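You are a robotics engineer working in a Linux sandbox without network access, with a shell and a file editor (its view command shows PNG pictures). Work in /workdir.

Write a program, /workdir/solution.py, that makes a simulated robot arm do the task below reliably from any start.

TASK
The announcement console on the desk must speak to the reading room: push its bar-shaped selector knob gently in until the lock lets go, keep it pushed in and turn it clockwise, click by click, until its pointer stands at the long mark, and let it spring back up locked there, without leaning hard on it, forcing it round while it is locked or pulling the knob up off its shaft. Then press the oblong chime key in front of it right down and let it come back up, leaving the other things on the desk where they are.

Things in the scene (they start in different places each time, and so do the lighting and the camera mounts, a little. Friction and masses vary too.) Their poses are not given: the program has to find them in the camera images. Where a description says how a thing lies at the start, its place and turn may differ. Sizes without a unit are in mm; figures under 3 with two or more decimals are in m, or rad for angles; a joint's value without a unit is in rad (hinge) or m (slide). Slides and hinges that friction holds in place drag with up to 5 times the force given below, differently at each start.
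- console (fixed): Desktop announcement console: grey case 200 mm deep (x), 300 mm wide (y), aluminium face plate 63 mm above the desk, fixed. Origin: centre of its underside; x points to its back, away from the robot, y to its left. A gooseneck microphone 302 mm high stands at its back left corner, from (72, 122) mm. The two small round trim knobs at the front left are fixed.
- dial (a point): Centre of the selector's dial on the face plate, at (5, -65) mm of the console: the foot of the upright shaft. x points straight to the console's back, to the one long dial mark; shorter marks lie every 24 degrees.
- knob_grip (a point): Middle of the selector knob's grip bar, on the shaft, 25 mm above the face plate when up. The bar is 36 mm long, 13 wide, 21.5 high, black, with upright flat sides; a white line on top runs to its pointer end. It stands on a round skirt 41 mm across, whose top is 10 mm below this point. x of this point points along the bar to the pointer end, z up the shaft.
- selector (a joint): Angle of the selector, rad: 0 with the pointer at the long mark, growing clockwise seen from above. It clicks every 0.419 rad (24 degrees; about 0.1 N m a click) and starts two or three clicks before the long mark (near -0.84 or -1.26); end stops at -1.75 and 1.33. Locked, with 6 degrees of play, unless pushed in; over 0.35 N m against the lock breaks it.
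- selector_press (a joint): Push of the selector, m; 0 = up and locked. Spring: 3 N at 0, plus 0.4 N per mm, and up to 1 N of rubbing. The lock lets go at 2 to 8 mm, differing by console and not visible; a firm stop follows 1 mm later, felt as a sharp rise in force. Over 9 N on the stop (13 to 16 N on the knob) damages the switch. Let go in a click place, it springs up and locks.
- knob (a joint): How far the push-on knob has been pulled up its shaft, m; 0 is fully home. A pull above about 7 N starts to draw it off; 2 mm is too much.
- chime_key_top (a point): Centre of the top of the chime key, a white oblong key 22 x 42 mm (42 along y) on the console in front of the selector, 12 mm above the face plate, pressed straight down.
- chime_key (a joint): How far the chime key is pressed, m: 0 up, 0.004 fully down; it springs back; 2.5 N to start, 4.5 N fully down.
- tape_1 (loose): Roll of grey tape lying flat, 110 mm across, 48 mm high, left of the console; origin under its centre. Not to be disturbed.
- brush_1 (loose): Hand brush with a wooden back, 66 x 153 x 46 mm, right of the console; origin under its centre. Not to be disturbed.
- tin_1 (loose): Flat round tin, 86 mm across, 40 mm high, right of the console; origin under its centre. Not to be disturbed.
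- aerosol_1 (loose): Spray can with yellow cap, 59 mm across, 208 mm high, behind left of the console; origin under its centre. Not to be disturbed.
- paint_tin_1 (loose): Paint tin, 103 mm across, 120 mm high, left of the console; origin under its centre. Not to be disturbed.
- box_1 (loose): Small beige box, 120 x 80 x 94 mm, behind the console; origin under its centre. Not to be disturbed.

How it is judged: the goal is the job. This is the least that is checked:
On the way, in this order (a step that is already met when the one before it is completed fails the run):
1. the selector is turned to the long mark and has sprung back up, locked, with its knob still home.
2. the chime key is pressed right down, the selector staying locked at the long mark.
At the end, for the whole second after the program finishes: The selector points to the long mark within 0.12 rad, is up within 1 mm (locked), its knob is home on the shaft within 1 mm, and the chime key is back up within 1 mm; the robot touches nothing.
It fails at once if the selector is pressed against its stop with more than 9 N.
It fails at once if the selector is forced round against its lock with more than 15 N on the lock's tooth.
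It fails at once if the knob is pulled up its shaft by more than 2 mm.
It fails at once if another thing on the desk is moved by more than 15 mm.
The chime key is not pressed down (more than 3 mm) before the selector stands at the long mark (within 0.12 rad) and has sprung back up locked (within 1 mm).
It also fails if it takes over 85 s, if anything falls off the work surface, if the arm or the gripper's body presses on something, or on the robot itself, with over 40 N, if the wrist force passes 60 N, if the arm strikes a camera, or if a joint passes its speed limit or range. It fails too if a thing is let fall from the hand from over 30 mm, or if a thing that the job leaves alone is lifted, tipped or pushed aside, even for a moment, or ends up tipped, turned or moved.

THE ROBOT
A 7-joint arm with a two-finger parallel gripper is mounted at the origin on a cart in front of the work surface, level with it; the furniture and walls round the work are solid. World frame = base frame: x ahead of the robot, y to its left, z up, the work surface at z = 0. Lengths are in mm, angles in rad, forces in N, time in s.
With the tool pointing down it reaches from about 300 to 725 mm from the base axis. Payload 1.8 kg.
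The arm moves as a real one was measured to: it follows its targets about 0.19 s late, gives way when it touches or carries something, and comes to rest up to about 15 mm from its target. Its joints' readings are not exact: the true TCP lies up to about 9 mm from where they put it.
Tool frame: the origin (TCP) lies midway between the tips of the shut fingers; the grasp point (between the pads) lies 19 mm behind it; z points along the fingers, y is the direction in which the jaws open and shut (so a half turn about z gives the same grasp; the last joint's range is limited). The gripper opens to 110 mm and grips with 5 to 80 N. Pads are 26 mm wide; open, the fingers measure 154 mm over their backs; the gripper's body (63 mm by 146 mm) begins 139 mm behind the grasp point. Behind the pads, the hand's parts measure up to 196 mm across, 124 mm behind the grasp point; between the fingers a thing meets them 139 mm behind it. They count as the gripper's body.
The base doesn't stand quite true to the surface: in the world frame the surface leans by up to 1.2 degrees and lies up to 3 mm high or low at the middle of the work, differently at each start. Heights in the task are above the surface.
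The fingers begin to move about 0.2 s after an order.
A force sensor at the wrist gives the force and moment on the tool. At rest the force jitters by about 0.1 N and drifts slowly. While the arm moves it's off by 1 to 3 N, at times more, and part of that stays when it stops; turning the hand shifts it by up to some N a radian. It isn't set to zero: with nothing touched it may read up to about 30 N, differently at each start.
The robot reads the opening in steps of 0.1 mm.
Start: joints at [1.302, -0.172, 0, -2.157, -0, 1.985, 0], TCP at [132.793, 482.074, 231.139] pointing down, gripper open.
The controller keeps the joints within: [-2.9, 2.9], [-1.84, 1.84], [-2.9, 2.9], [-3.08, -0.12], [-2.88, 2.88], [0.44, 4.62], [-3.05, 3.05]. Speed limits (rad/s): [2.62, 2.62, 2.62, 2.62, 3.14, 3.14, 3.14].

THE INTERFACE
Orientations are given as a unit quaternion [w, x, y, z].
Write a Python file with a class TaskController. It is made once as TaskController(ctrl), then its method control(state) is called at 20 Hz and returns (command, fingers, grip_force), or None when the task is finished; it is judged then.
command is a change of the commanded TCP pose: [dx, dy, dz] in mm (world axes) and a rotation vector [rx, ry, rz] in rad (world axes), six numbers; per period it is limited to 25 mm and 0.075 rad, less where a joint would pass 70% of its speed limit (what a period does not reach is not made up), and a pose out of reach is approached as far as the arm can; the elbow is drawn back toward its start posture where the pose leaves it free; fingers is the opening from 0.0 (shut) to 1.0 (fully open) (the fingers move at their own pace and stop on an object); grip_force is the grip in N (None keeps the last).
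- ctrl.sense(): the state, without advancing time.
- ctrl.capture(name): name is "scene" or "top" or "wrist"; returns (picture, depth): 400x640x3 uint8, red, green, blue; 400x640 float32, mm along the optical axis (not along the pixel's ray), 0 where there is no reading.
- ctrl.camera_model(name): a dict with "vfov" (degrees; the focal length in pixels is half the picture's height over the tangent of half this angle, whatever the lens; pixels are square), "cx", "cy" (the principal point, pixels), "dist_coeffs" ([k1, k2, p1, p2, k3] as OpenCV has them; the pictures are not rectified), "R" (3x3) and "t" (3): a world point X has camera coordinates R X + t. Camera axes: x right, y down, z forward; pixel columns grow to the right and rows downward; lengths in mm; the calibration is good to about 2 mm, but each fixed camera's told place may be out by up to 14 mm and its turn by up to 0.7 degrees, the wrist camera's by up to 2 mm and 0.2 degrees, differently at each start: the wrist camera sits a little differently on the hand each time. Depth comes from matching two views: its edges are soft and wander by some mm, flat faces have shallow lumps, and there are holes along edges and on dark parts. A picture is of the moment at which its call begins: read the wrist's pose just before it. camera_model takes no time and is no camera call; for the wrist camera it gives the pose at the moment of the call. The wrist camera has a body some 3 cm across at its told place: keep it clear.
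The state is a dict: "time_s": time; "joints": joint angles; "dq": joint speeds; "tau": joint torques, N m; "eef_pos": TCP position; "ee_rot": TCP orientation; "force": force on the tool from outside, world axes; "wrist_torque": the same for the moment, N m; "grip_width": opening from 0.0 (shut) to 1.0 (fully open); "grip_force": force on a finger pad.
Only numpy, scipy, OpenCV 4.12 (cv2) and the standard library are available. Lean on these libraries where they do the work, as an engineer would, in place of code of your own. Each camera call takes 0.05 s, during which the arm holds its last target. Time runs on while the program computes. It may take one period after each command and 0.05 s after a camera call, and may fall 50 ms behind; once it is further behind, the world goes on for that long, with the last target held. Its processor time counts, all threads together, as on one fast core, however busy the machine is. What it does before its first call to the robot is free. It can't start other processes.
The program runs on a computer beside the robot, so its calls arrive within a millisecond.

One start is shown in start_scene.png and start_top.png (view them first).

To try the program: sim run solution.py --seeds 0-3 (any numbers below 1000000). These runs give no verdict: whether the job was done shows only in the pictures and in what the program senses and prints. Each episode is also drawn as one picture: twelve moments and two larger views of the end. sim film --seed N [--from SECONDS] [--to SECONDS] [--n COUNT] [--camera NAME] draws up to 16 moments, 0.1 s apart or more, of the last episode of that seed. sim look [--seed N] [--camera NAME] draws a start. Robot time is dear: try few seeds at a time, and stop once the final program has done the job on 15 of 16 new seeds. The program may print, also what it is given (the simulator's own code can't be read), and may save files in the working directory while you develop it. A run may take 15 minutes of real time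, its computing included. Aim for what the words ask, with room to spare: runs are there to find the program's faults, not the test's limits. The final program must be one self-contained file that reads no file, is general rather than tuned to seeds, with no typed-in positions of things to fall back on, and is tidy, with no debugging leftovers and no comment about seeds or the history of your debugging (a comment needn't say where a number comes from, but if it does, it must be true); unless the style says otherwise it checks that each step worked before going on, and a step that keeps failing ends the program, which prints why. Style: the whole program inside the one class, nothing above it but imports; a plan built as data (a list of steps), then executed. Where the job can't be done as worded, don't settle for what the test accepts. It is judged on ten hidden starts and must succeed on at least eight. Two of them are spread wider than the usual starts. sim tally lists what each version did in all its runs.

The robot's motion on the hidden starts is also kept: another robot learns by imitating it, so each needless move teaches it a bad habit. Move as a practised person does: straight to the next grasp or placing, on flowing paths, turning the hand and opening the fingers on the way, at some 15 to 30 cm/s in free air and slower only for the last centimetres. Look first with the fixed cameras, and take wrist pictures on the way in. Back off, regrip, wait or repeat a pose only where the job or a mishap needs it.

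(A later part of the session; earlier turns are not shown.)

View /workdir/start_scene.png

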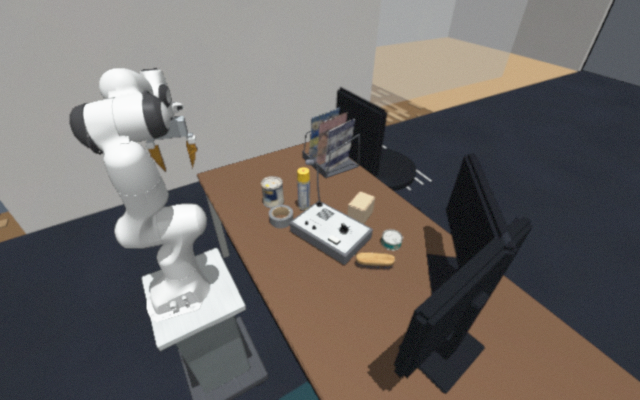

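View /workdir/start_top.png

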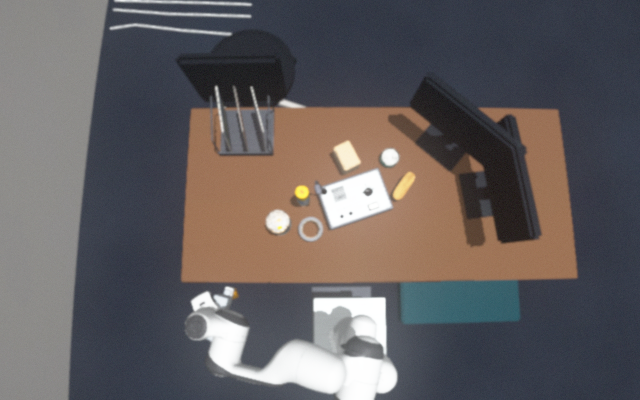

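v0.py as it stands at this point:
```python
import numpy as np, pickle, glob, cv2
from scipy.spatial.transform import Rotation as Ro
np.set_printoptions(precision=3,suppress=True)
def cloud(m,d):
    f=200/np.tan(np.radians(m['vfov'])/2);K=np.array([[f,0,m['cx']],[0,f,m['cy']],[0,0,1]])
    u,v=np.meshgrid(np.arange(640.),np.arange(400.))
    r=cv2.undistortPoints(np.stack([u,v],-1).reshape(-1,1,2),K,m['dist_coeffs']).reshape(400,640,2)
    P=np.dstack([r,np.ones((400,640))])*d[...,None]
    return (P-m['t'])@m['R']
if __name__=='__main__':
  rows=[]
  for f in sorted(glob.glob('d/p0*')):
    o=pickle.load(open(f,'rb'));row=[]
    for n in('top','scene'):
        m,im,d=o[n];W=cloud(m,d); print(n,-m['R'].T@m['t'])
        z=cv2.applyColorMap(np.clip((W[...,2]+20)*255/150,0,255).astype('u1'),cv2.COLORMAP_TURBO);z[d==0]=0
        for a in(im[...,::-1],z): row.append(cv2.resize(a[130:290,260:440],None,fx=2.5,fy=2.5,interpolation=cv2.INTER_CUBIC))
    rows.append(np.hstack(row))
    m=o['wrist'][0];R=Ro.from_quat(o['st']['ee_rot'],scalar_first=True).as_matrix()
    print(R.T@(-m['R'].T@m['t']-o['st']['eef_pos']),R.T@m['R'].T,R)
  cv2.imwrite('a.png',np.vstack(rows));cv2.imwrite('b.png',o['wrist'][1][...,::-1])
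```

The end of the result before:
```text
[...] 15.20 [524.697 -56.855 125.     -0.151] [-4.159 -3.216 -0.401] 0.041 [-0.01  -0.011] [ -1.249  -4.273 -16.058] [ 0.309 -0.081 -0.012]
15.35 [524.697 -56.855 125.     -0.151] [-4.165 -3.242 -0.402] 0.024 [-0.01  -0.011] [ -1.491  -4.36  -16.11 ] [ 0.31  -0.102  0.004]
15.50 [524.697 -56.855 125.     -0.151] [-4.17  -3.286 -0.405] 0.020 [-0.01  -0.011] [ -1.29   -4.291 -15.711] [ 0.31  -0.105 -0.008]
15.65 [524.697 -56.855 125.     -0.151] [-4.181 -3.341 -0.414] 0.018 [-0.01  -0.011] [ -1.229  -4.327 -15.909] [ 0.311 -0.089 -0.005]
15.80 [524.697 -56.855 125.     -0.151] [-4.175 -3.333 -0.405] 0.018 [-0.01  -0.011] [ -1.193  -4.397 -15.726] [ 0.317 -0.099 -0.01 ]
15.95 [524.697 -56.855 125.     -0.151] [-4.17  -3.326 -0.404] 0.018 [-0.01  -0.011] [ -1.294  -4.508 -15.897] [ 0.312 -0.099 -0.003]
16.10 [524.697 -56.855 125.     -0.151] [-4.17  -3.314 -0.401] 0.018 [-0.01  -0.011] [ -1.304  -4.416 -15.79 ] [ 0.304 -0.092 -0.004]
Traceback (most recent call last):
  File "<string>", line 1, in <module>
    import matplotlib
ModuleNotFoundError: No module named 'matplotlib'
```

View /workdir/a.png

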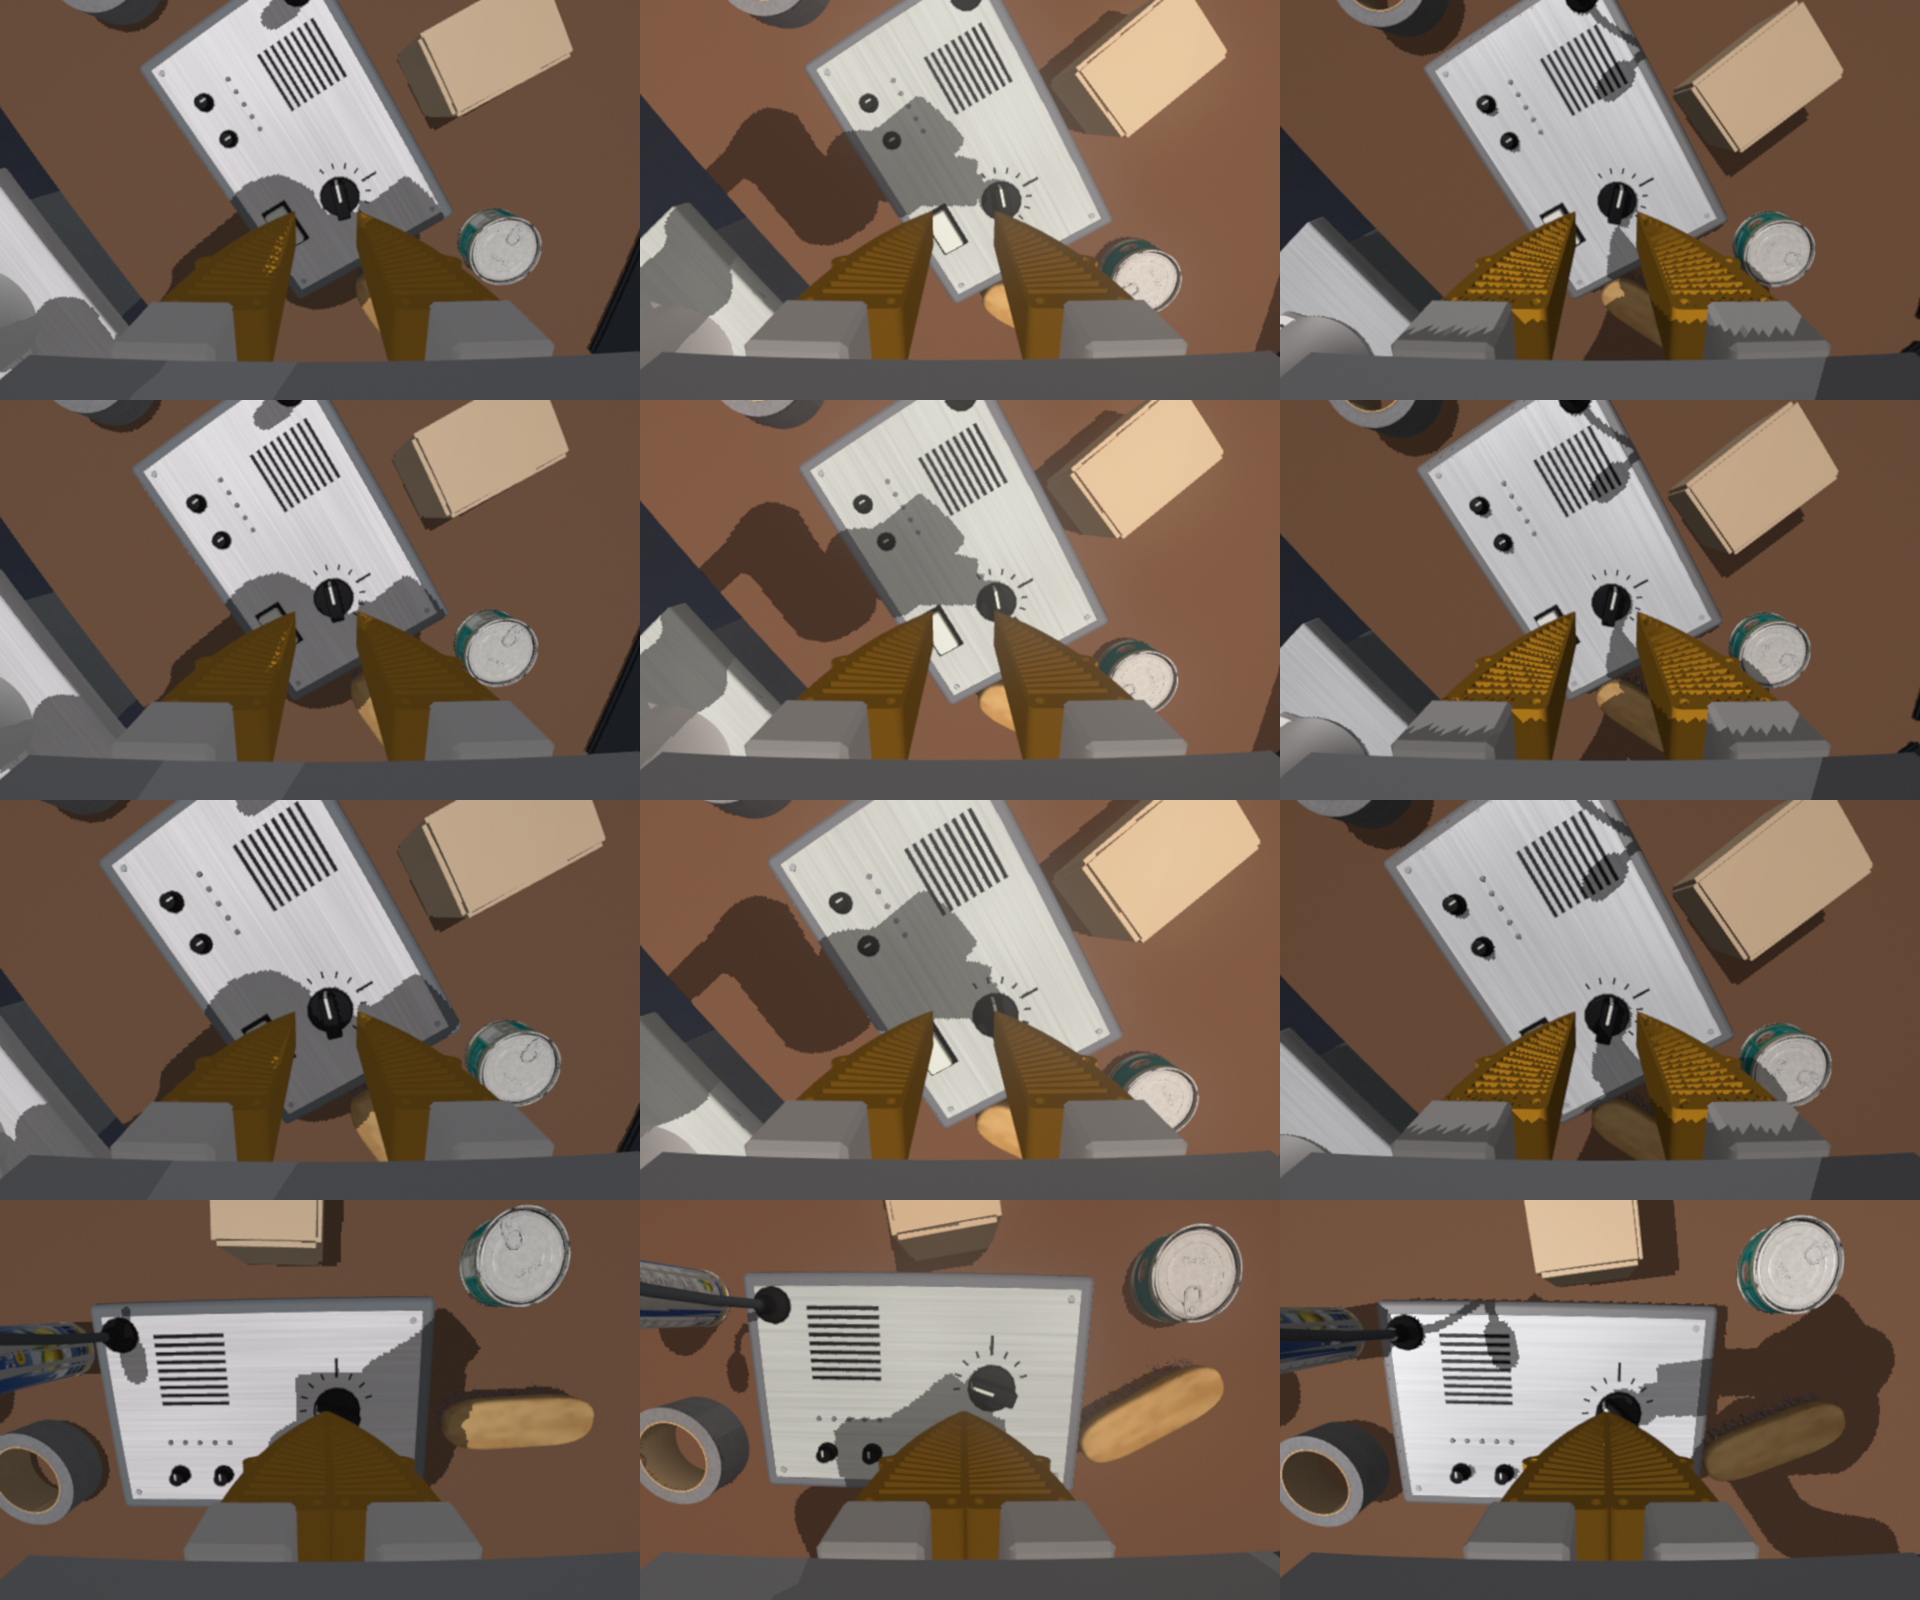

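```bash
cd /workdir; cat > v3.py <<'E'
from v0 import *
def proj(m,X):
    f=200/np.tan(np.radians(m['vfov'])/2);C=X@m['R'].T+m['t'];x=C[...,:2]/C[...,2:];x=x*(1+m['dist_coeffs'][0]*(x**2).sum(-1,keepdims=True))
    return (x*f+[m['cx'],m['cy']]).astype('f4')
rows=[]
for f in sorted(glob.glob('d/p1*')):
    o=pickle.load(open(f,'rb'));c,a=o['con'];R=np.array([[np.cos(a),-np.sin(a)],[np.sin(a),np.cos(a)]]);row=[]
    for st,m,im,d in o['pics']:
        W=cloud(m,d);L=(W[...,:2]-c)@R;P=W[(d>0)&(abs(L)<[75,125]).all(-1)&(abs(W[...,2]-63)<25)]
        k=abs(P[:,2]-np.median(P[:,2]))<5
        for i in range(3):
            A=np.c_[P[:,:2]-c-R@[5,-65],np.ones(len(P))];p=np.linalg.lstsq(A[k],P[k,2])[0];k=abs(A@p-P[:,2])<2
        print(p,np.std((A@p-P[:,2])[k]))
        g=np.linspace(1,-1,480)*80;G=np.stack(np.meshgrid(g-20,g,indexing='ij'),-1)@R.T
        X=np.dstack([G+c+R@[5,-65],G@p[:2]+p[2]])
        row.append(cv2.remap(im[...,::-1].copy(),proj(m,X),None,cv2.INTER_CUBIC))
    rows.append(np.hstack(row))
    print([s['force'] for s,q in o['log'][-75::35]],[s['wrist_torque'][2] for s,q in o['log'][-75::35]])
    st,m,im,d=o['pics'][2];W=cloud(m,d);Rt=Ro.from_quat(st['ee_rot'],scalar_first=True).as_matrix();print(proj(m,st['eef_pos']+np.array([[0,22,0],[0,-22,0],[10,22,0],[-10,22,0]])@Rt.T))
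rows.append(np.hstack([cv2.resize(im[160:280,270:390,::-1],None,fx=8,fy=8,interpolation=0),cv2.resize(cv2.applyColorMap(np.clip((W[...,2]-50)*2.5,0,255).astype('u1'),cv2.COLORMAP_TURBO)[160:280,270:390],None,fx=8,fy=8,interpolation=0)]))
cv2.imwrite('a.png',np.vstack(rows[:3]));cv2.imwrite('b.png',rows[3])
E
python3 v3.py
```

View /workdir/a.png

View /workdir/b.png

```text
[ 0.006 -0.008 67.163] 0.7394981490698675
[ 0.006 -0.009 67.252] 0.7347932939229714
[ 0.006 -0.008 67.292] 0.7082933383723552
[ 0.008 -0.006 67.379] 0.6873901919615973
[array([  6.305,  11.02 , -18.604]), array([  7.593,  10.133, -18.744]), array([  8.111,   8.73 , -18.772])] [np.float64(-0.12637865231609846), np.float64(-0.10175145580709231), np.float64(-0.05557584743075402)]
[[355.873 227.035]
 [295.016 227.027]
 [356.225 213.754]
 [355.522 240.043]]
[-0.005 -0.022 68.467] 0.7592775866752687
[-0.006 -0.023 68.483] 0.7583127437481545
[-0.006 -0.022 68.428] 0.7264561426645952
[-0.007 -0.02  68.498] 0.712072196501156
[array([  1.191, -11.084,  -4.512]), array([  0.434, -10.813,  -4.352]), array([ -0.718, -10.516,  -4.825])] [np.float64(-0.16101714858472438), np.float64(-0.1762614760359273), np.float64(-0.16645669197784727)]
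[[355.882 227.046]
 [295.026 227.041]
 [356.234 213.766]
 [355.532 240.055]]
[ 0.016 -0.007 63.147] 0.7468455487894544
[ 0.016 -0.008 63.15 ] 0.7423245217153789
[ 0.015 -0.007 63.064] 0.7141682435402122
[ 0.013 -0.007 63.144] 0.6949770702567019
[array([ -0.436,  -4.544, -16.166]), array([ -1.07 ,  -4.808, -15.951]), array([ -1.294,  -4.508, -15.897])] [np.float64(-0.04933955025456528), np.float64(-0.031014447962248056), np.float64(-0.0027062409900042847)]
[[355.882 227.022]
 [295.024 227.016]
 [356.234 213.741]
 [355.532 240.032]]
```

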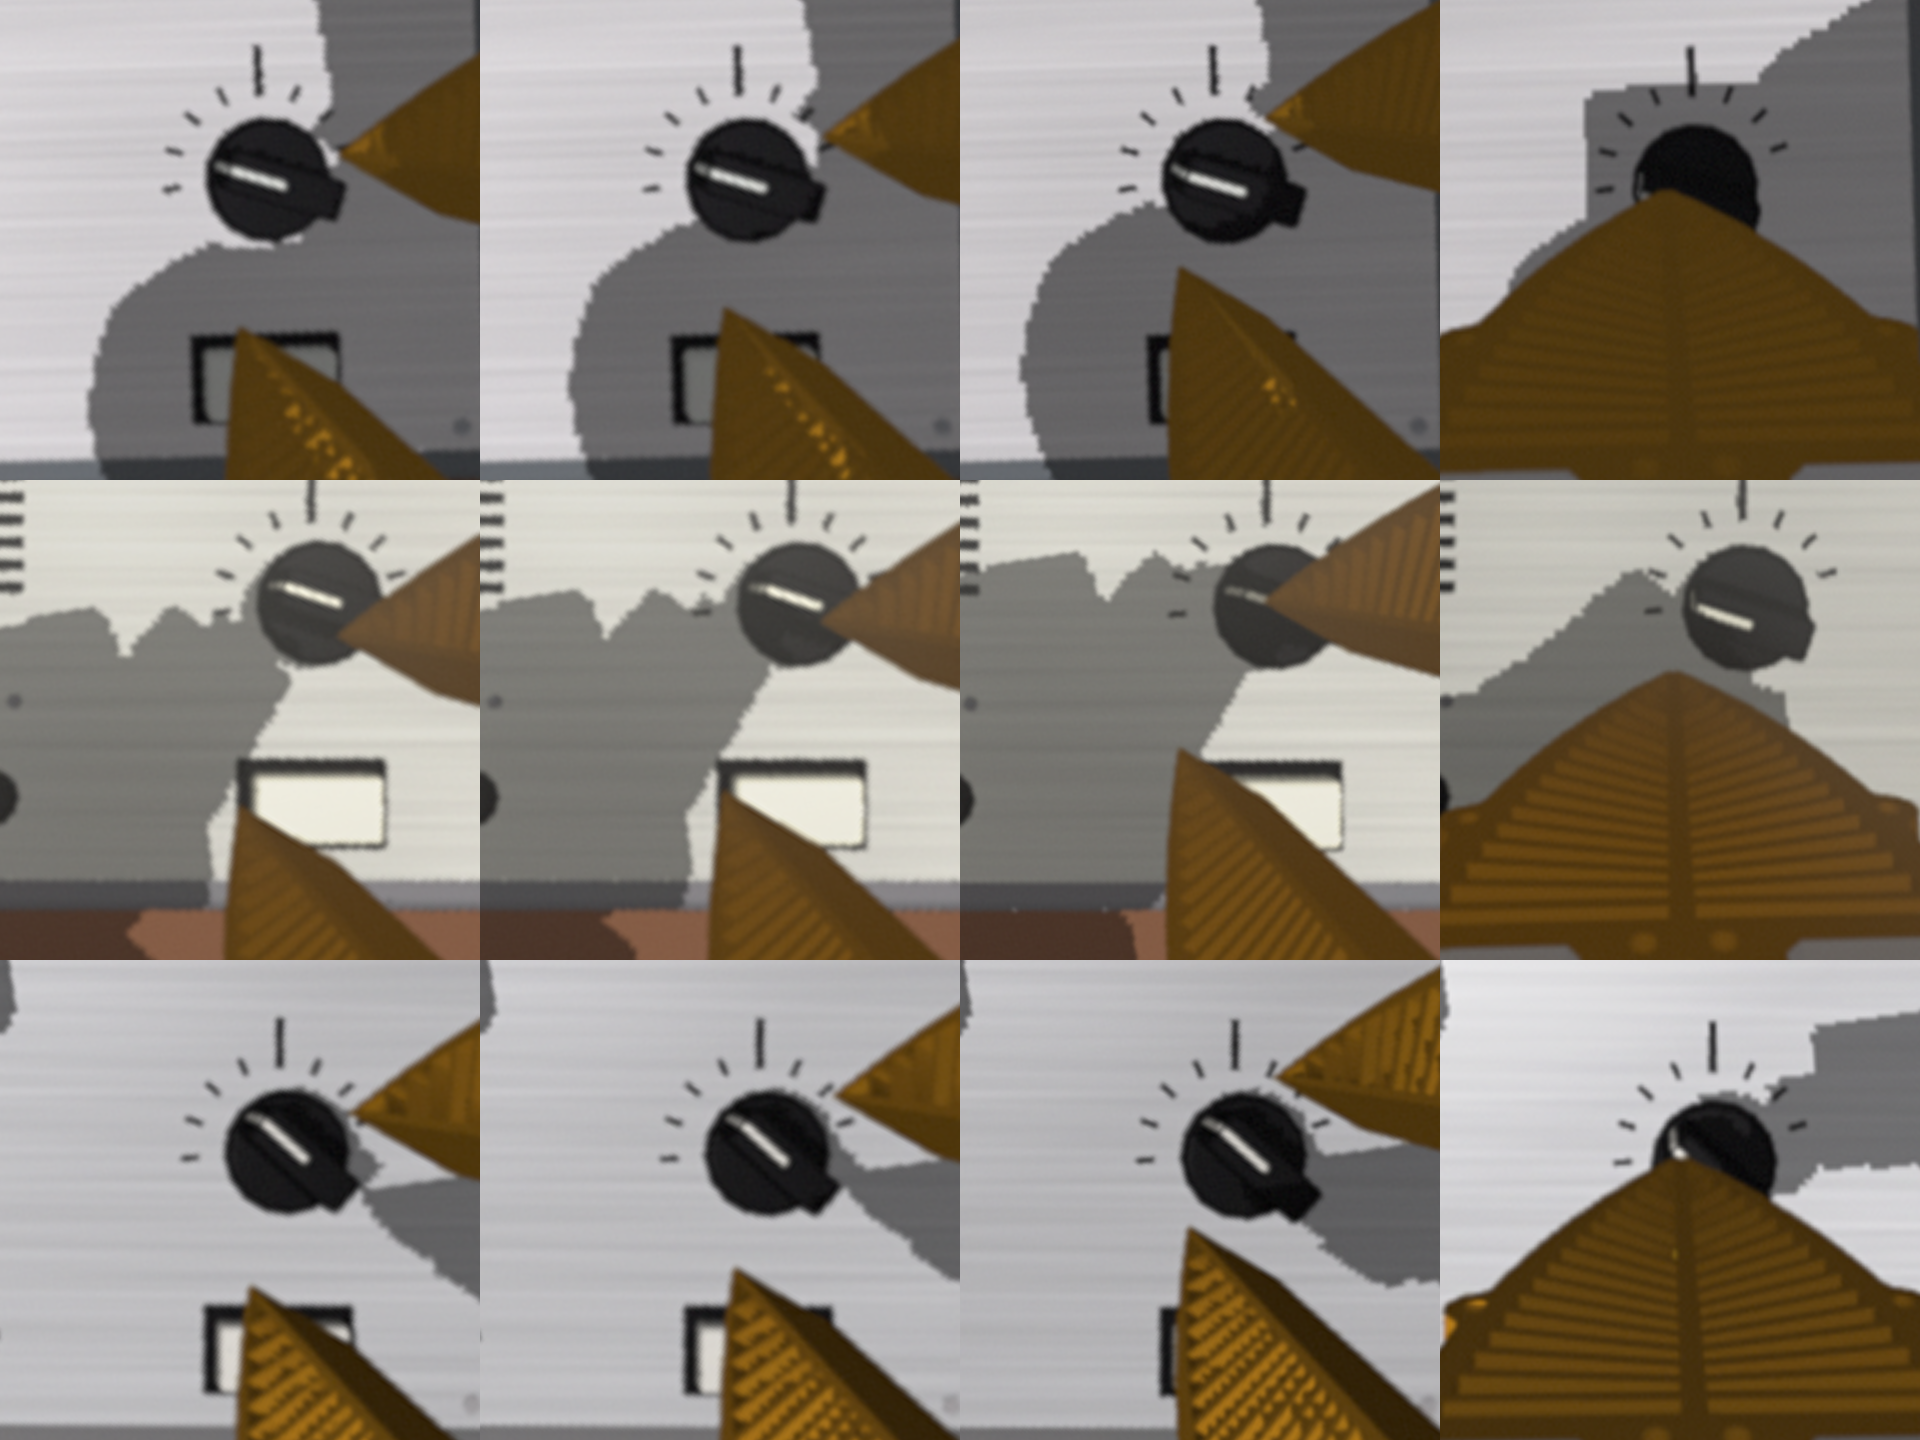

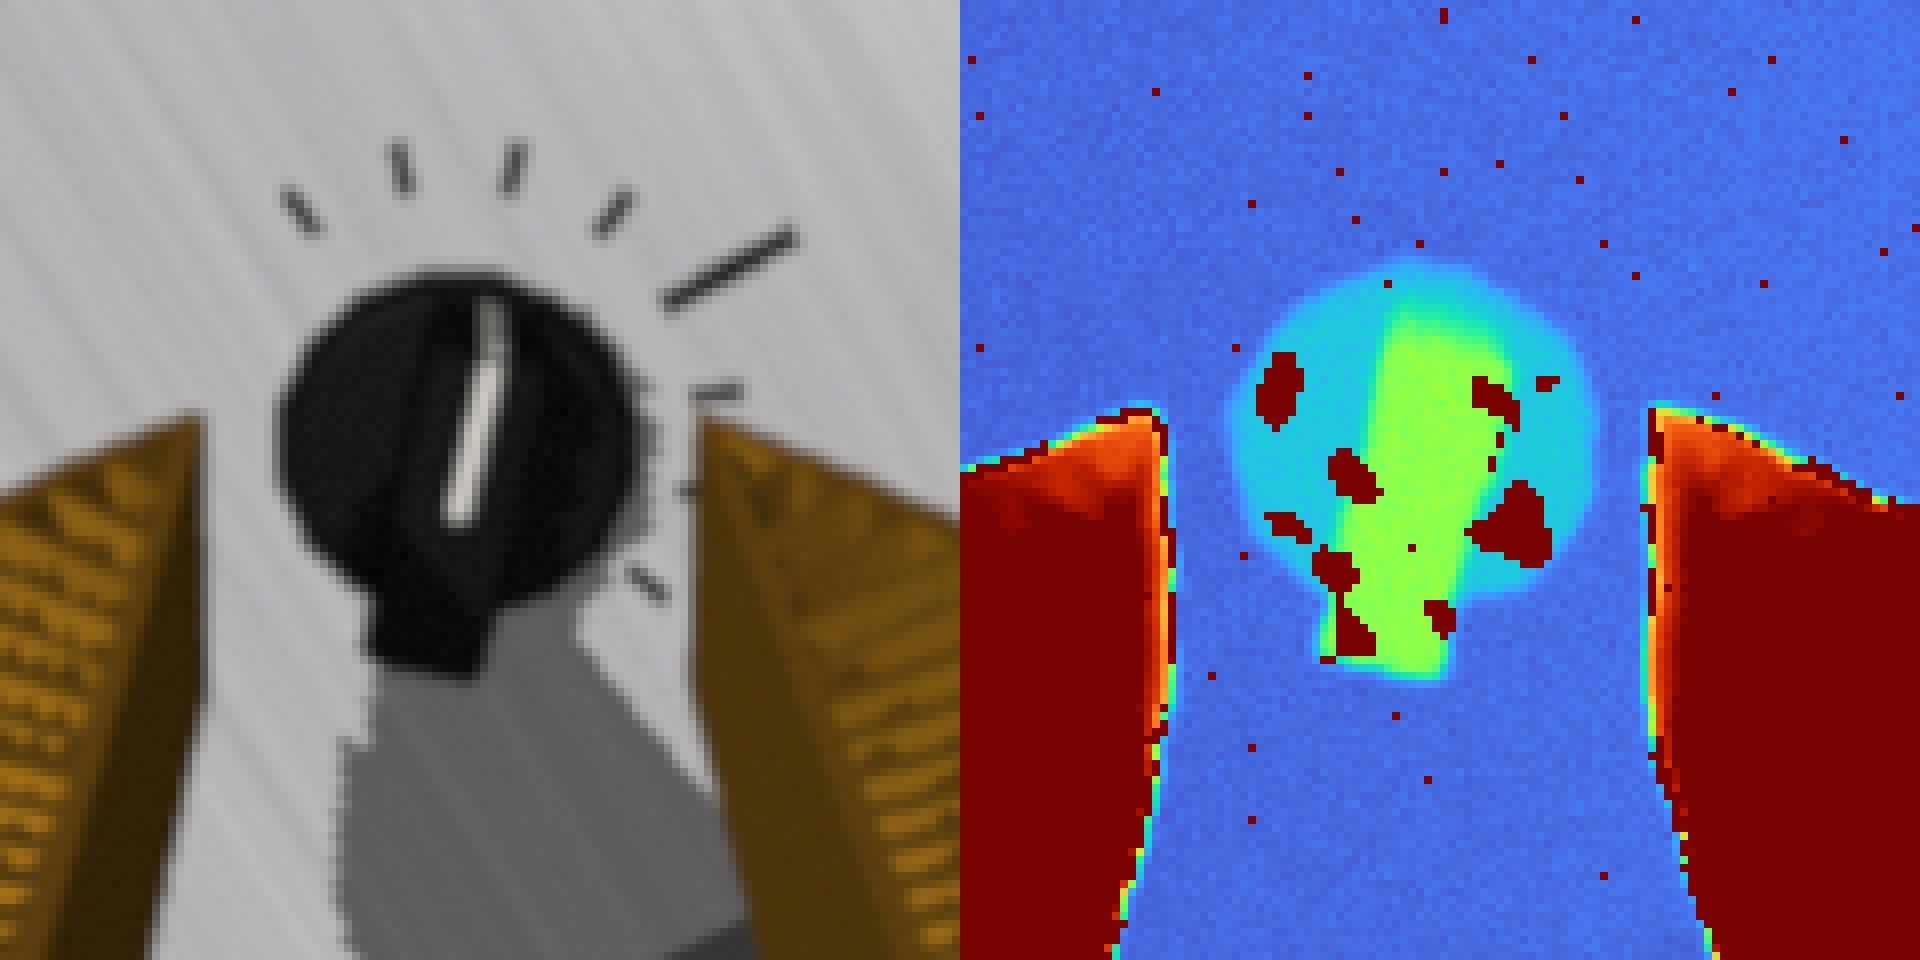

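```bash
cd /workdir; cat > solution.py <<'E'
import cv2
import numpy as np
from scipy import ndimage, optimize
from scipy.interpolate import BPoly
from scipy.spatial.transform import Rotation


class TaskController:
    """Sets the console's push-and-turn selector to the long mark, then presses the chime key.

    The tool always points down, so a pose is [x, y, z, yaw]; units are mm, rad, N, N m and s.
    Each step of the plan is a generator that yields one command per control period.
    """

    class StepFailed(Exception):
        """A step found that it had not worked."""

    # The console; heights other than PLATE_HEIGHT are above the face plate.
    PLATE_HEIGHT = 63.0
    PLATE_SIZE = (200.0, 300.0)
    DIAL_ON_PLATE = (5.0, -65.0)
    SKIRT_TOP = 15.0
    BAR_TOP = 35.75
    BAR_WIDTH = 13.0
    KEY_TOP = 12.0
    KEY_SIZE = (22.0, 42.0)
    KEY_TRAVEL = 4.0
    CLICK = np.radians(24.0)
    SPRING_PRELOAD = 3.0
    SPRING_RATE = 0.4

    # The robot.
    PERIOD = 0.05
    LAG = 0.19
    FULL_OPENING = 110.0

    # The way of working.
    TRAVEL_SPEED = 280.0
    GRIP_HEIGHT = SKIRT_TOP + 4.0
    CLEAR_OPENING = 32.0
    GRIP_FORCE = 30.0
    PUSH_LIMIT = 9.5
    TORQUE_LIMIT = 0.25
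    KEY_FORCE = 7.5

    def __init__(self, ctrl):
        self.ctrl = ctrl
        self.rays = {name: self.pixel_rays(ctrl.camera_model(name)) for name in ("top", "wrist")}
        self.state = ctrl.sense()
        self.dt = self.PERIOD
        self.target = self.pose()
        self.opening = self.FULL_OPENING
        self.dial = None
        self.heading = None
        self.pointer = 2.5 * self.CLICK
        self.bar_height = None
        self.key = None
        plan = [
            ("find the console", self.find_console),
            ("reach the knob", self.reach_knob),
            ("grip the knob", self.grip_knob),
            ("push the knob in", self.push_knob),
            ("turn to the long mark", self.turn_knob),
            ("let go", self.leave_knob),
            ("press the chime key", self.press_key),
            ("lift off", self.lift_off),
        ]
        self.commands = self.execute(plan)

    def control(self, state):
        self.dt = np.clip(state["time_s"] - self.state["time_s"], self.PERIOD, 2 * self.PERIOD)
        self.state = state
        return next(self.commands, None)

    def execute(self, plan):
        for name, step in plan:
            self.step = name
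            try:
                yield from step()
            except self.StepFailed as reason:
                print(f"Stopped: could not {name}: {reason}")
                return

    # ---------------------------------------------------------------- steps

    def find_console(self):
        _, _, points, valid = self.capture("top")
        valid &= (points[..., 0] > 280) & (np.hypot(points[..., 0], points[..., 1]) < 950)
        desk = self.fit_plane(points[valid & (np.abs(points[..., 2]) < 35)], 8.0)
        level = valid & (np.abs(self.height_over(desk, points) - self.PLATE_HEIGHT) < 12)
        faces = ndimage.binary_opening(ndimage.binary_fill_holes(level), iterations=2)
        centre, size, angle = cv2.minAreaRect(points[self.largest_patch(faces) & level][:, :2])
        if not np.allclose(sorted(size), self.PLATE_SIZE, atol=35):
            raise self.StepFailed("no face of the console's size is in view")
        self.heading = np.radians((angle + 45) % 90 - 45)
        xy = centre + self.turned(self.DIAL_ON_PLATE, self.heading)
        self.dial = self.on_plane(desk, xy, self.PLATE_HEIGHT)
        yield self.command(self.target)

    def reach_knob(self):
        start, goal = self.pose(), self.grip_pose()
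        front = goal + np.r_[self.turned((-230, 60), self.heading), 200, 0]
        above = goal + np.r_[self.turned((-15, 0), self.heading), 190, 0]
        looks = [200, 150, 100, 55]
        for command, left in self.glide([start, front, above, goal + [0, 0, 120, 0], goal], self.grip_pose):
            yield command
            if looks and left < looks[0]:
                looks.pop(0)
                self.look()
                if self.key is not None or len(looks) < 2:
                    self.opening = self.CLEAR_OPENING

    def grip_knob(self):
        self.opening = 0.0
        readings = []
        for _ in range(4):
            readings.append(self.wrench())
            yield self.command(self.target)
        self.tare = np.mean(readings, axis=0)
        for _ in self.periods(2.0, "the fingers did not close on the bar"):
            yield self.command(self.target)
            if self.state["grip_force"] > 0.8 * self.GRIP_FORCE and abs(self.width() - self.BAR_WIDTH) < 4:
                return

    def push_knob(self):
        for _ in self.periods(8.0, "no stop was felt"):
            yield self.command(self.target - [0, 0, 6.0 * self.PERIOD, 0])
            if self.load()[0] > 8.5:
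                break
        for _ in range(10):
            yield self.command(self.target)

    def turn_knob(self):
        for t in self.periods(8.0, "the pointer did not reach the mark"):
            left = self.pose()[3] - self.heading
            if abs(self.load()[1]) > self.TORQUE_LIMIT:
                raise self.StepFailed("the selector resists")
            if left < 0.005:
                return
            rate = min(0.15 + 0.3 * t, 0.6, 2.0 * left + 0.02)
            yield self.command(self.target - [0, 0, 0, rate * self.PERIOD])

    def leave_knob(self):
        self.opening = self.CLEAR_OPENING
        for _ in self.periods(2.0, "the fingers did not open"):
            yield self.command(self.target)
            if self.width() > self.BAR_WIDTH + 2:
                break
        start = self.pose()
        goal = np.r_[self.key + [0, 0, 5], self.heading]
        looked = False
        for command, left in self.glide([start, start + [0, 0, 50, 0], goal + [0, 0, 45, 0], goal], lambda: goal):
            yield command
            if not looked and np.linalg.norm(self.pose()[:2] - self.dial[:2]) > 25:
                looked = True
                self.look()
                self.opening = 0.0

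    def press_key(self):
        self.tare = self.wrench()
        for _ in self.periods(8.0, "no stop was felt"):
            yield self.command(self.target - [0, 0, 10.0 * self.PERIOD, 0])
            if self.load()[0] > self.KEY_FORCE:
                break
        for _ in range(6):
            yield self.command(self.target)

    def lift_off(self):
        start = self.pose()
        goal = start + [0, 0, 50, 0]
        for command, _ in self.glide([start, goal], lambda: goal):
            yield command

    # --------------------------------------------------------------- motion

    def pose(self):
        x_axis = self.tool_axes()[:, 0]
        return np.r_[self.state["eef_pos"], np.arctan2(x_axis[1], x_axis[0])]

    def tool_axes(self):
        return Rotation.from_quat(np.roll(self.state["ee_rot"], -1)).as_matrix()

    def width(self):
        return self.state["grip_width"] * self.FULL_OPENING

    def wrench(self):
        """Raw upward force and anticlockwise moment along the tool's axis."""
        return np.array([self.state["force"], self.state["wrist_torque"]]) @ -self.tool_axes()[:, 2]

    def load(self):
        return self.wrench() - self.tare

    def grip_pose(self):
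        return np.r_[self.dial + [0, 0, self.GRIP_HEIGHT], self.heading + self.pointer]

    def periods(self, limit, complaint):
        """Yields the time since it began, and fails the step once that passes the limit."""
        start = self.state["time_s"]
        while self.state["time_s"] - start < limit:
            yield self.state["time_s"] - start
        raise self.StepFailed(complaint)

    def command(self, target):
        """The command that moves the arm's target toward a pose, within one period's limits."""
        change = target - self.target
        change /= max(1.0, np.linalg.norm(change[:3]) / 22.0, abs(change[3]) / 0.07)
        self.target = self.target + change
        return np.r_[change[:3], 0, 0, change[3]], self.opening / self.FULL_OPENING, self.GRIP_FORCE

    def glide(self, controls, goal):
        curve = BPoly(np.array(controls)[:, None], [0, 1])
        knots = np.linspace(0, 1, 200)
        arc = np.r_[0, np.cumsum(np.linalg.norm(np.diff(curve(knots)[:, :3], axis=0), axis=1))]
        expected = self.pose()
        trim = self.target - expected
        shift = np.zeros(4)
        speed, left = 0.0, arc[-1]
        for _ in self.periods(10.0, "the hand did not arrive"):
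            if left == 0 and np.all(np.abs(goal() - self.pose()) < [1.2, 1.2, 1.5, 0.03]):
                return
            speed = min(speed + 500 * self.dt, self.TRAVEL_SPEED, 15 + 2.2 * left)
            left = max(left - speed * self.dt, 0.0)
            shift += (goal() - controls[-1] - shift) * self.dt / 0.25
            wanted = curve(np.interp(arc[-1] - left, arc, knots)) + shift
            if left < 90:
                trim += (expected - self.pose()) * self.dt / 0.4
                trim = np.clip(trim, [-15, -15, -15, -0.05], [15, 15, 15, 0.05])
            expected += (wanted - expected) * self.dt / (self.LAG + self.dt / 2)
            yield self.command(wanted + trim), left

    # --------------------------------------------------------------- vision

    def look(self):
        """Measures dial, pointer and key in a wrist picture; returns whether the selector was seen."""
        camera, picture, points, valid = self.capture("wrist")
        local = self.turned(points[..., :2] - self.dial[:2].astype(np.float32), -self.heading)
        valid &= (np.abs(points[..., 2] - self.dial[2] - 15) < 45) & (np.abs(local[..., 0]) < 120) & (np.abs(local[..., 1] - 40) < 110)
        valid &= ~self.finger_mask(picture)
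        if np.count_nonzero(valid) < 3000:
            return False
        plate = self.fit_plane(points[valid], 2.5)
        height = self.height_over(plate, points)
        knob = self.largest_patch(valid & (np.abs(height - 25) < 15) & (np.hypot(local[..., 0], local[..., 1]) < 60))
        if np.count_nonzero(knob) < 200:
            return False
        grey = picture.max(axis=2).astype(np.float32)
        xy, heading, contrast = self.fit_marks(camera, grey, plate, points[knob][:, :2].mean(axis=0))
        pointer, shine = self.fit_pointer(camera, grey, plate, xy, heading)
        self.quality = (contrast, shine)
        if contrast < 0.15 or shine < 1.5:
            return False
        self.dial, self.heading, self.pointer = self.on_plane(plate, xy), heading, pointer
        on_bar = np.all(np.abs(self.turned(points[knob][:, :2] - xy, -heading - pointer)) < (14, 3.5), axis=1)
        self.bar_height = np.median(height[knob][on_bar])
        local = self.turned(points[..., :2] - xy, -heading)
        key = self.largest_patch(valid & (np.abs(height - self.KEY_TOP) < 3) & (local[..., 0] < -30))
        if np.count_nonzero(key) > 200:
            low, high = np.percentile(local[key], [1, 99], axis=0)
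            self.quality += (high - low, (high + low) / 2)
            if np.allclose(high - low, self.KEY_SIZE, atol=5):
                self.key = self.on_plane(plate, xy + self.turned((low + high) / 2, heading), self.KEY_TOP)
        return True

    def fit_marks(self, camera, grey, plate, guess):
        """Centre and heading of the ring of dial marks near a guess, and the marks' contrast."""
        reach, pitch = 60.0, 0.5
        span = np.arange(-reach, reach, pitch)
        grid = np.stack(np.meshgrid(span, span, indexing="ij"), axis=-1) + guess
        flat = self.sample(camera, grey, self.on_plane(plate, grid))
        ground = cv2.morphologyEx(flat, cv2.MORPH_CLOSE, cv2.getStructuringElement(cv2.MORPH_ELLIPSE, (11, 11)))
        ink = 1 - (flat + 1) / (ground + 1)
        marks = np.array([self.turned((radius, 0), click * self.CLICK) for click in range(-3, 5)
                          for radius in np.arange(26.5, 32 if click else 43)])

        def misfit(fit, image):
            cells = (self.turned(marks, fit[2]) + fit[:2] + reach) / pitch
            return -ndimage.map_coordinates(image, cells.T, order=1).mean()

        fit = np.array([0, 0, self.heading])
        for blur in (2.5, 0.6):
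            simplex = fit + blur * np.vstack([np.zeros(3), np.diag([1, 1, 0.03])])
            fit = optimize.minimize(misfit, fit, (cv2.GaussianBlur(ink, None, blur / pitch),), "Nelder-Mead",
                                    options={"initial_simplex": simplex, "xatol": 0.02}).x
        return guess + fit[:2], fit[2], -misfit(fit, ink)

    def fit_pointer(self, camera, grey, plate, centre, heading):
        """Angle of the white line anticlockwise from the long mark, and its brightness over the knob's."""
        angles = np.radians(np.arange(-90, 120, 0.5))
        along = np.c_[np.cos(heading + angles), np.sin(heading + angles)][:, None, None]
        across = along[..., ::-1] * (-1, 1)
        lines = centre - plate[:2] * self.BAR_TOP + along * np.arange(1.0, 17.0)[:, None] + across * np.linspace(-2, 2, 21)[:, None, None]
        tops = self.on_plane(plate, lines, self.BAR_TOP)
        light = self.sample(camera, grey, tops.reshape(len(angles), -1, 3)).reshape(tops.shape[:3]).mean(axis=2)
        best = light.max(axis=1)
        return np.average(angles, weights=np.maximum(best - 0.9 * best.max(), 0) + 1e-9), best.max() / (np.median(light) + 1)

    def capture(self, name):
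        """Camera model, picture, world point of each pixel and mask of the pixels with depth."""
        camera = self.ctrl.camera_model(name)
        picture, depth = self.ctrl.capture(name)
        to_world = np.c_[camera["R"].T, -camera["R"].T @ camera["t"]]
        return camera, picture, cv2.transform(self.rays[name] * depth[..., None], to_world), depth > 0

    def pixel_rays(self, camera):
        pixels = np.indices((640, 400), dtype=np.float32).T.reshape(-1, 1, 2)
        rays = cv2.undistortPoints(pixels, self.intrinsics(camera), np.asarray(camera["dist_coeffs"]))
        return cv2.convertPointsToHomogeneous(rays).reshape(400, 640, 3)

    def sample(self, camera, image, points):
        """The image's values at a two-dimensional array of world points."""
        pixels, _ = cv2.projectPoints(points.reshape(-1, 3), cv2.Rodrigues(camera["R"])[0], camera["t"],
                                      self.intrinsics(camera), np.asarray(camera["dist_coeffs"]))
        return cv2.remap(image, pixels.reshape(*points.shape[:2], 2).astype(np.float32), None, cv2.INTER_LINEAR)

    @staticmethod
    def intrinsics(camera):
        focal = 200 / np.tan(np.radians(camera["vfov"]) / 2)
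        return np.array([[focal, 0, camera["cx"]], [0, focal, camera["cy"]], [0, 0, 1]])

    @staticmethod
    def finger_mask(picture):
        """The orange fingers, told from the colourless console by their saturation."""
        coloured = cv2.inRange(cv2.cvtColor(picture, cv2.COLOR_RGB2HSV), (5, 90, 30), (35, 255, 255))
        return cv2.dilate(coloured, np.ones((5, 5), np.uint8)) > 0

    @staticmethod
    def largest_patch(mask):
        labels, count = ndimage.label(mask)
        return labels == np.argmax(np.bincount(labels[mask])) if count else mask

    # ------------------------------------------------------------- geometry

    @staticmethod
    def fit_plane(points, tolerance):
        """Coefficients of z = a x + b y + c for the nearly level plane that most points lie on."""
        points = points[::5].astype(float)
        terms = np.c_[points[:, :2], np.ones(len(points))]
        inliers = np.abs(points[:, 2] - np.median(points[:, 2])) < 2 * tolerance
        for _ in range(3):
            plane = np.linalg.lstsq(terms[inliers], points[inliers, 2], rcond=None)[0]
            inliers = np.abs(terms @ plane - points[:, 2]) < tolerance
        return plane

    @staticmethod
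    def height_over(plane, points):
        return points[..., 2] - plane[0] * points[..., 0] - plane[1] * points[..., 1] - plane[2]

    @staticmethod
    def on_plane(plane, xy, height=0.0):
        return np.concatenate([xy, xy @ plane[:2, None] + plane[2] + height], axis=-1)

    @staticmethod
    def turned(xy, angle):
        cos, sin = np.cos(angle), np.sin(angle)
        return np.asarray(xy) @ np.array([[cos, sin], [-sin, cos]])
E
cat > off.py <<'E'
from v0 import *
import time
from solution import TaskController as T
class C:
    def camera_model(s,n): return s.m
    def capture(s,n): return s.p
    def sense(s): return s.st
for f in sorted(glob.glob('d/p1*')):
    o=pickle.load(open(f,'rb'));c,a=o['con'];k=C();k.st,k.m=o['pics'][0][:2];t=T(k)
    for st,m,im,d in o['pics']:
        t.dial=np.r_[c+t.turned((5,-65),a),63];t.heading=a;k.m=m;k.p=(im,d);t0=time.process_time();r=t.look()
        print(r,'%.3f'%(time.process_time()-t0),t.dial,np.degrees([t.heading,t.pointer]),t.bar_height,t.key,t.quality)
E
OMP_NUM_THREADS=1 OPENBLAS_NUM_THREADS=1 python3 off.py
```

```text
True 0.094 [542.712 -97.987  67.179] [ 1.235 72.07 ] 35.66704773595306 None (np.float32(0.3820825), np.float32(4.362528))
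True 0.067 [542.779 -98.16   67.253] [ 1.508 71.854] 35.42421097381745 None (np.float32(0.4073275), np.float32(4.498467))
True 0.065 [542.742 -96.478  67.256] [ 1.27  72.309] 35.53237131728377 None (np.float32(0.41586548), np.float32(5.1918244))
True 0.066 [542.484 -95.89   67.429] [ 1.486 89.965] 34.26424649694796 None (np.float32(0.47880238), np.float32(2.5307028))
True 0.067 [504.934 -83.836  68.863] [-6.985 71.983] 35.63468129240203 [438.939 -74.502  81.109] (np.float32(0.36134648), np.float32(2.4267673), array([20.805, 39.106]), array([-66.64,   1.24]))
True 0.064 [504.743 -83.549  68.842] [-7.395 71.917] 35.44826756116006 [438.872 -75.645  81.171] (np.float32(0.34590617), np.float32(2.496892), array([20.487, 39.378]), array([-66.34,  -0.64]))
False 0.062 [488.664 -57.689  63.   ] [-7.108 71.917] 35.44826756116006 [438.872 -75.645  81.171] (np.float32(0.24677876), np.float32(1.2620459))
True 0.065 [505.732 -80.919  68.795] [-6.958 71.055] 35.46230967991647 [438.872 -75.645  81.171] (np.float32(0.40859723), np.float32(3.1378732))
True 0.069 [514.987 -74.508  63.059] [-8.731 47.803] 35.60279909474986 None (np.float32(0.39540976), np.float32(4.7975636))
True 0.065 [514.719 -74.354  63.066] [-9.021 47.975] 35.5694462141855 None (np.float32(0.4032791), np.float32(4.9414625))
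True 0.065 [514.403 -72.786  62.973] [-8.857 48.083] 35.508661648681716 None (np.float32(0.4316667), np.float32(4.748052), array([13.197, 13.632]), array([-65.142, 148.908]))
True 0.066 [513.867 -71.896  63.139] [-8.896 47.142] 35.5463749284974 None (np.float32(0.47055507), np.float32(2.10912))
```

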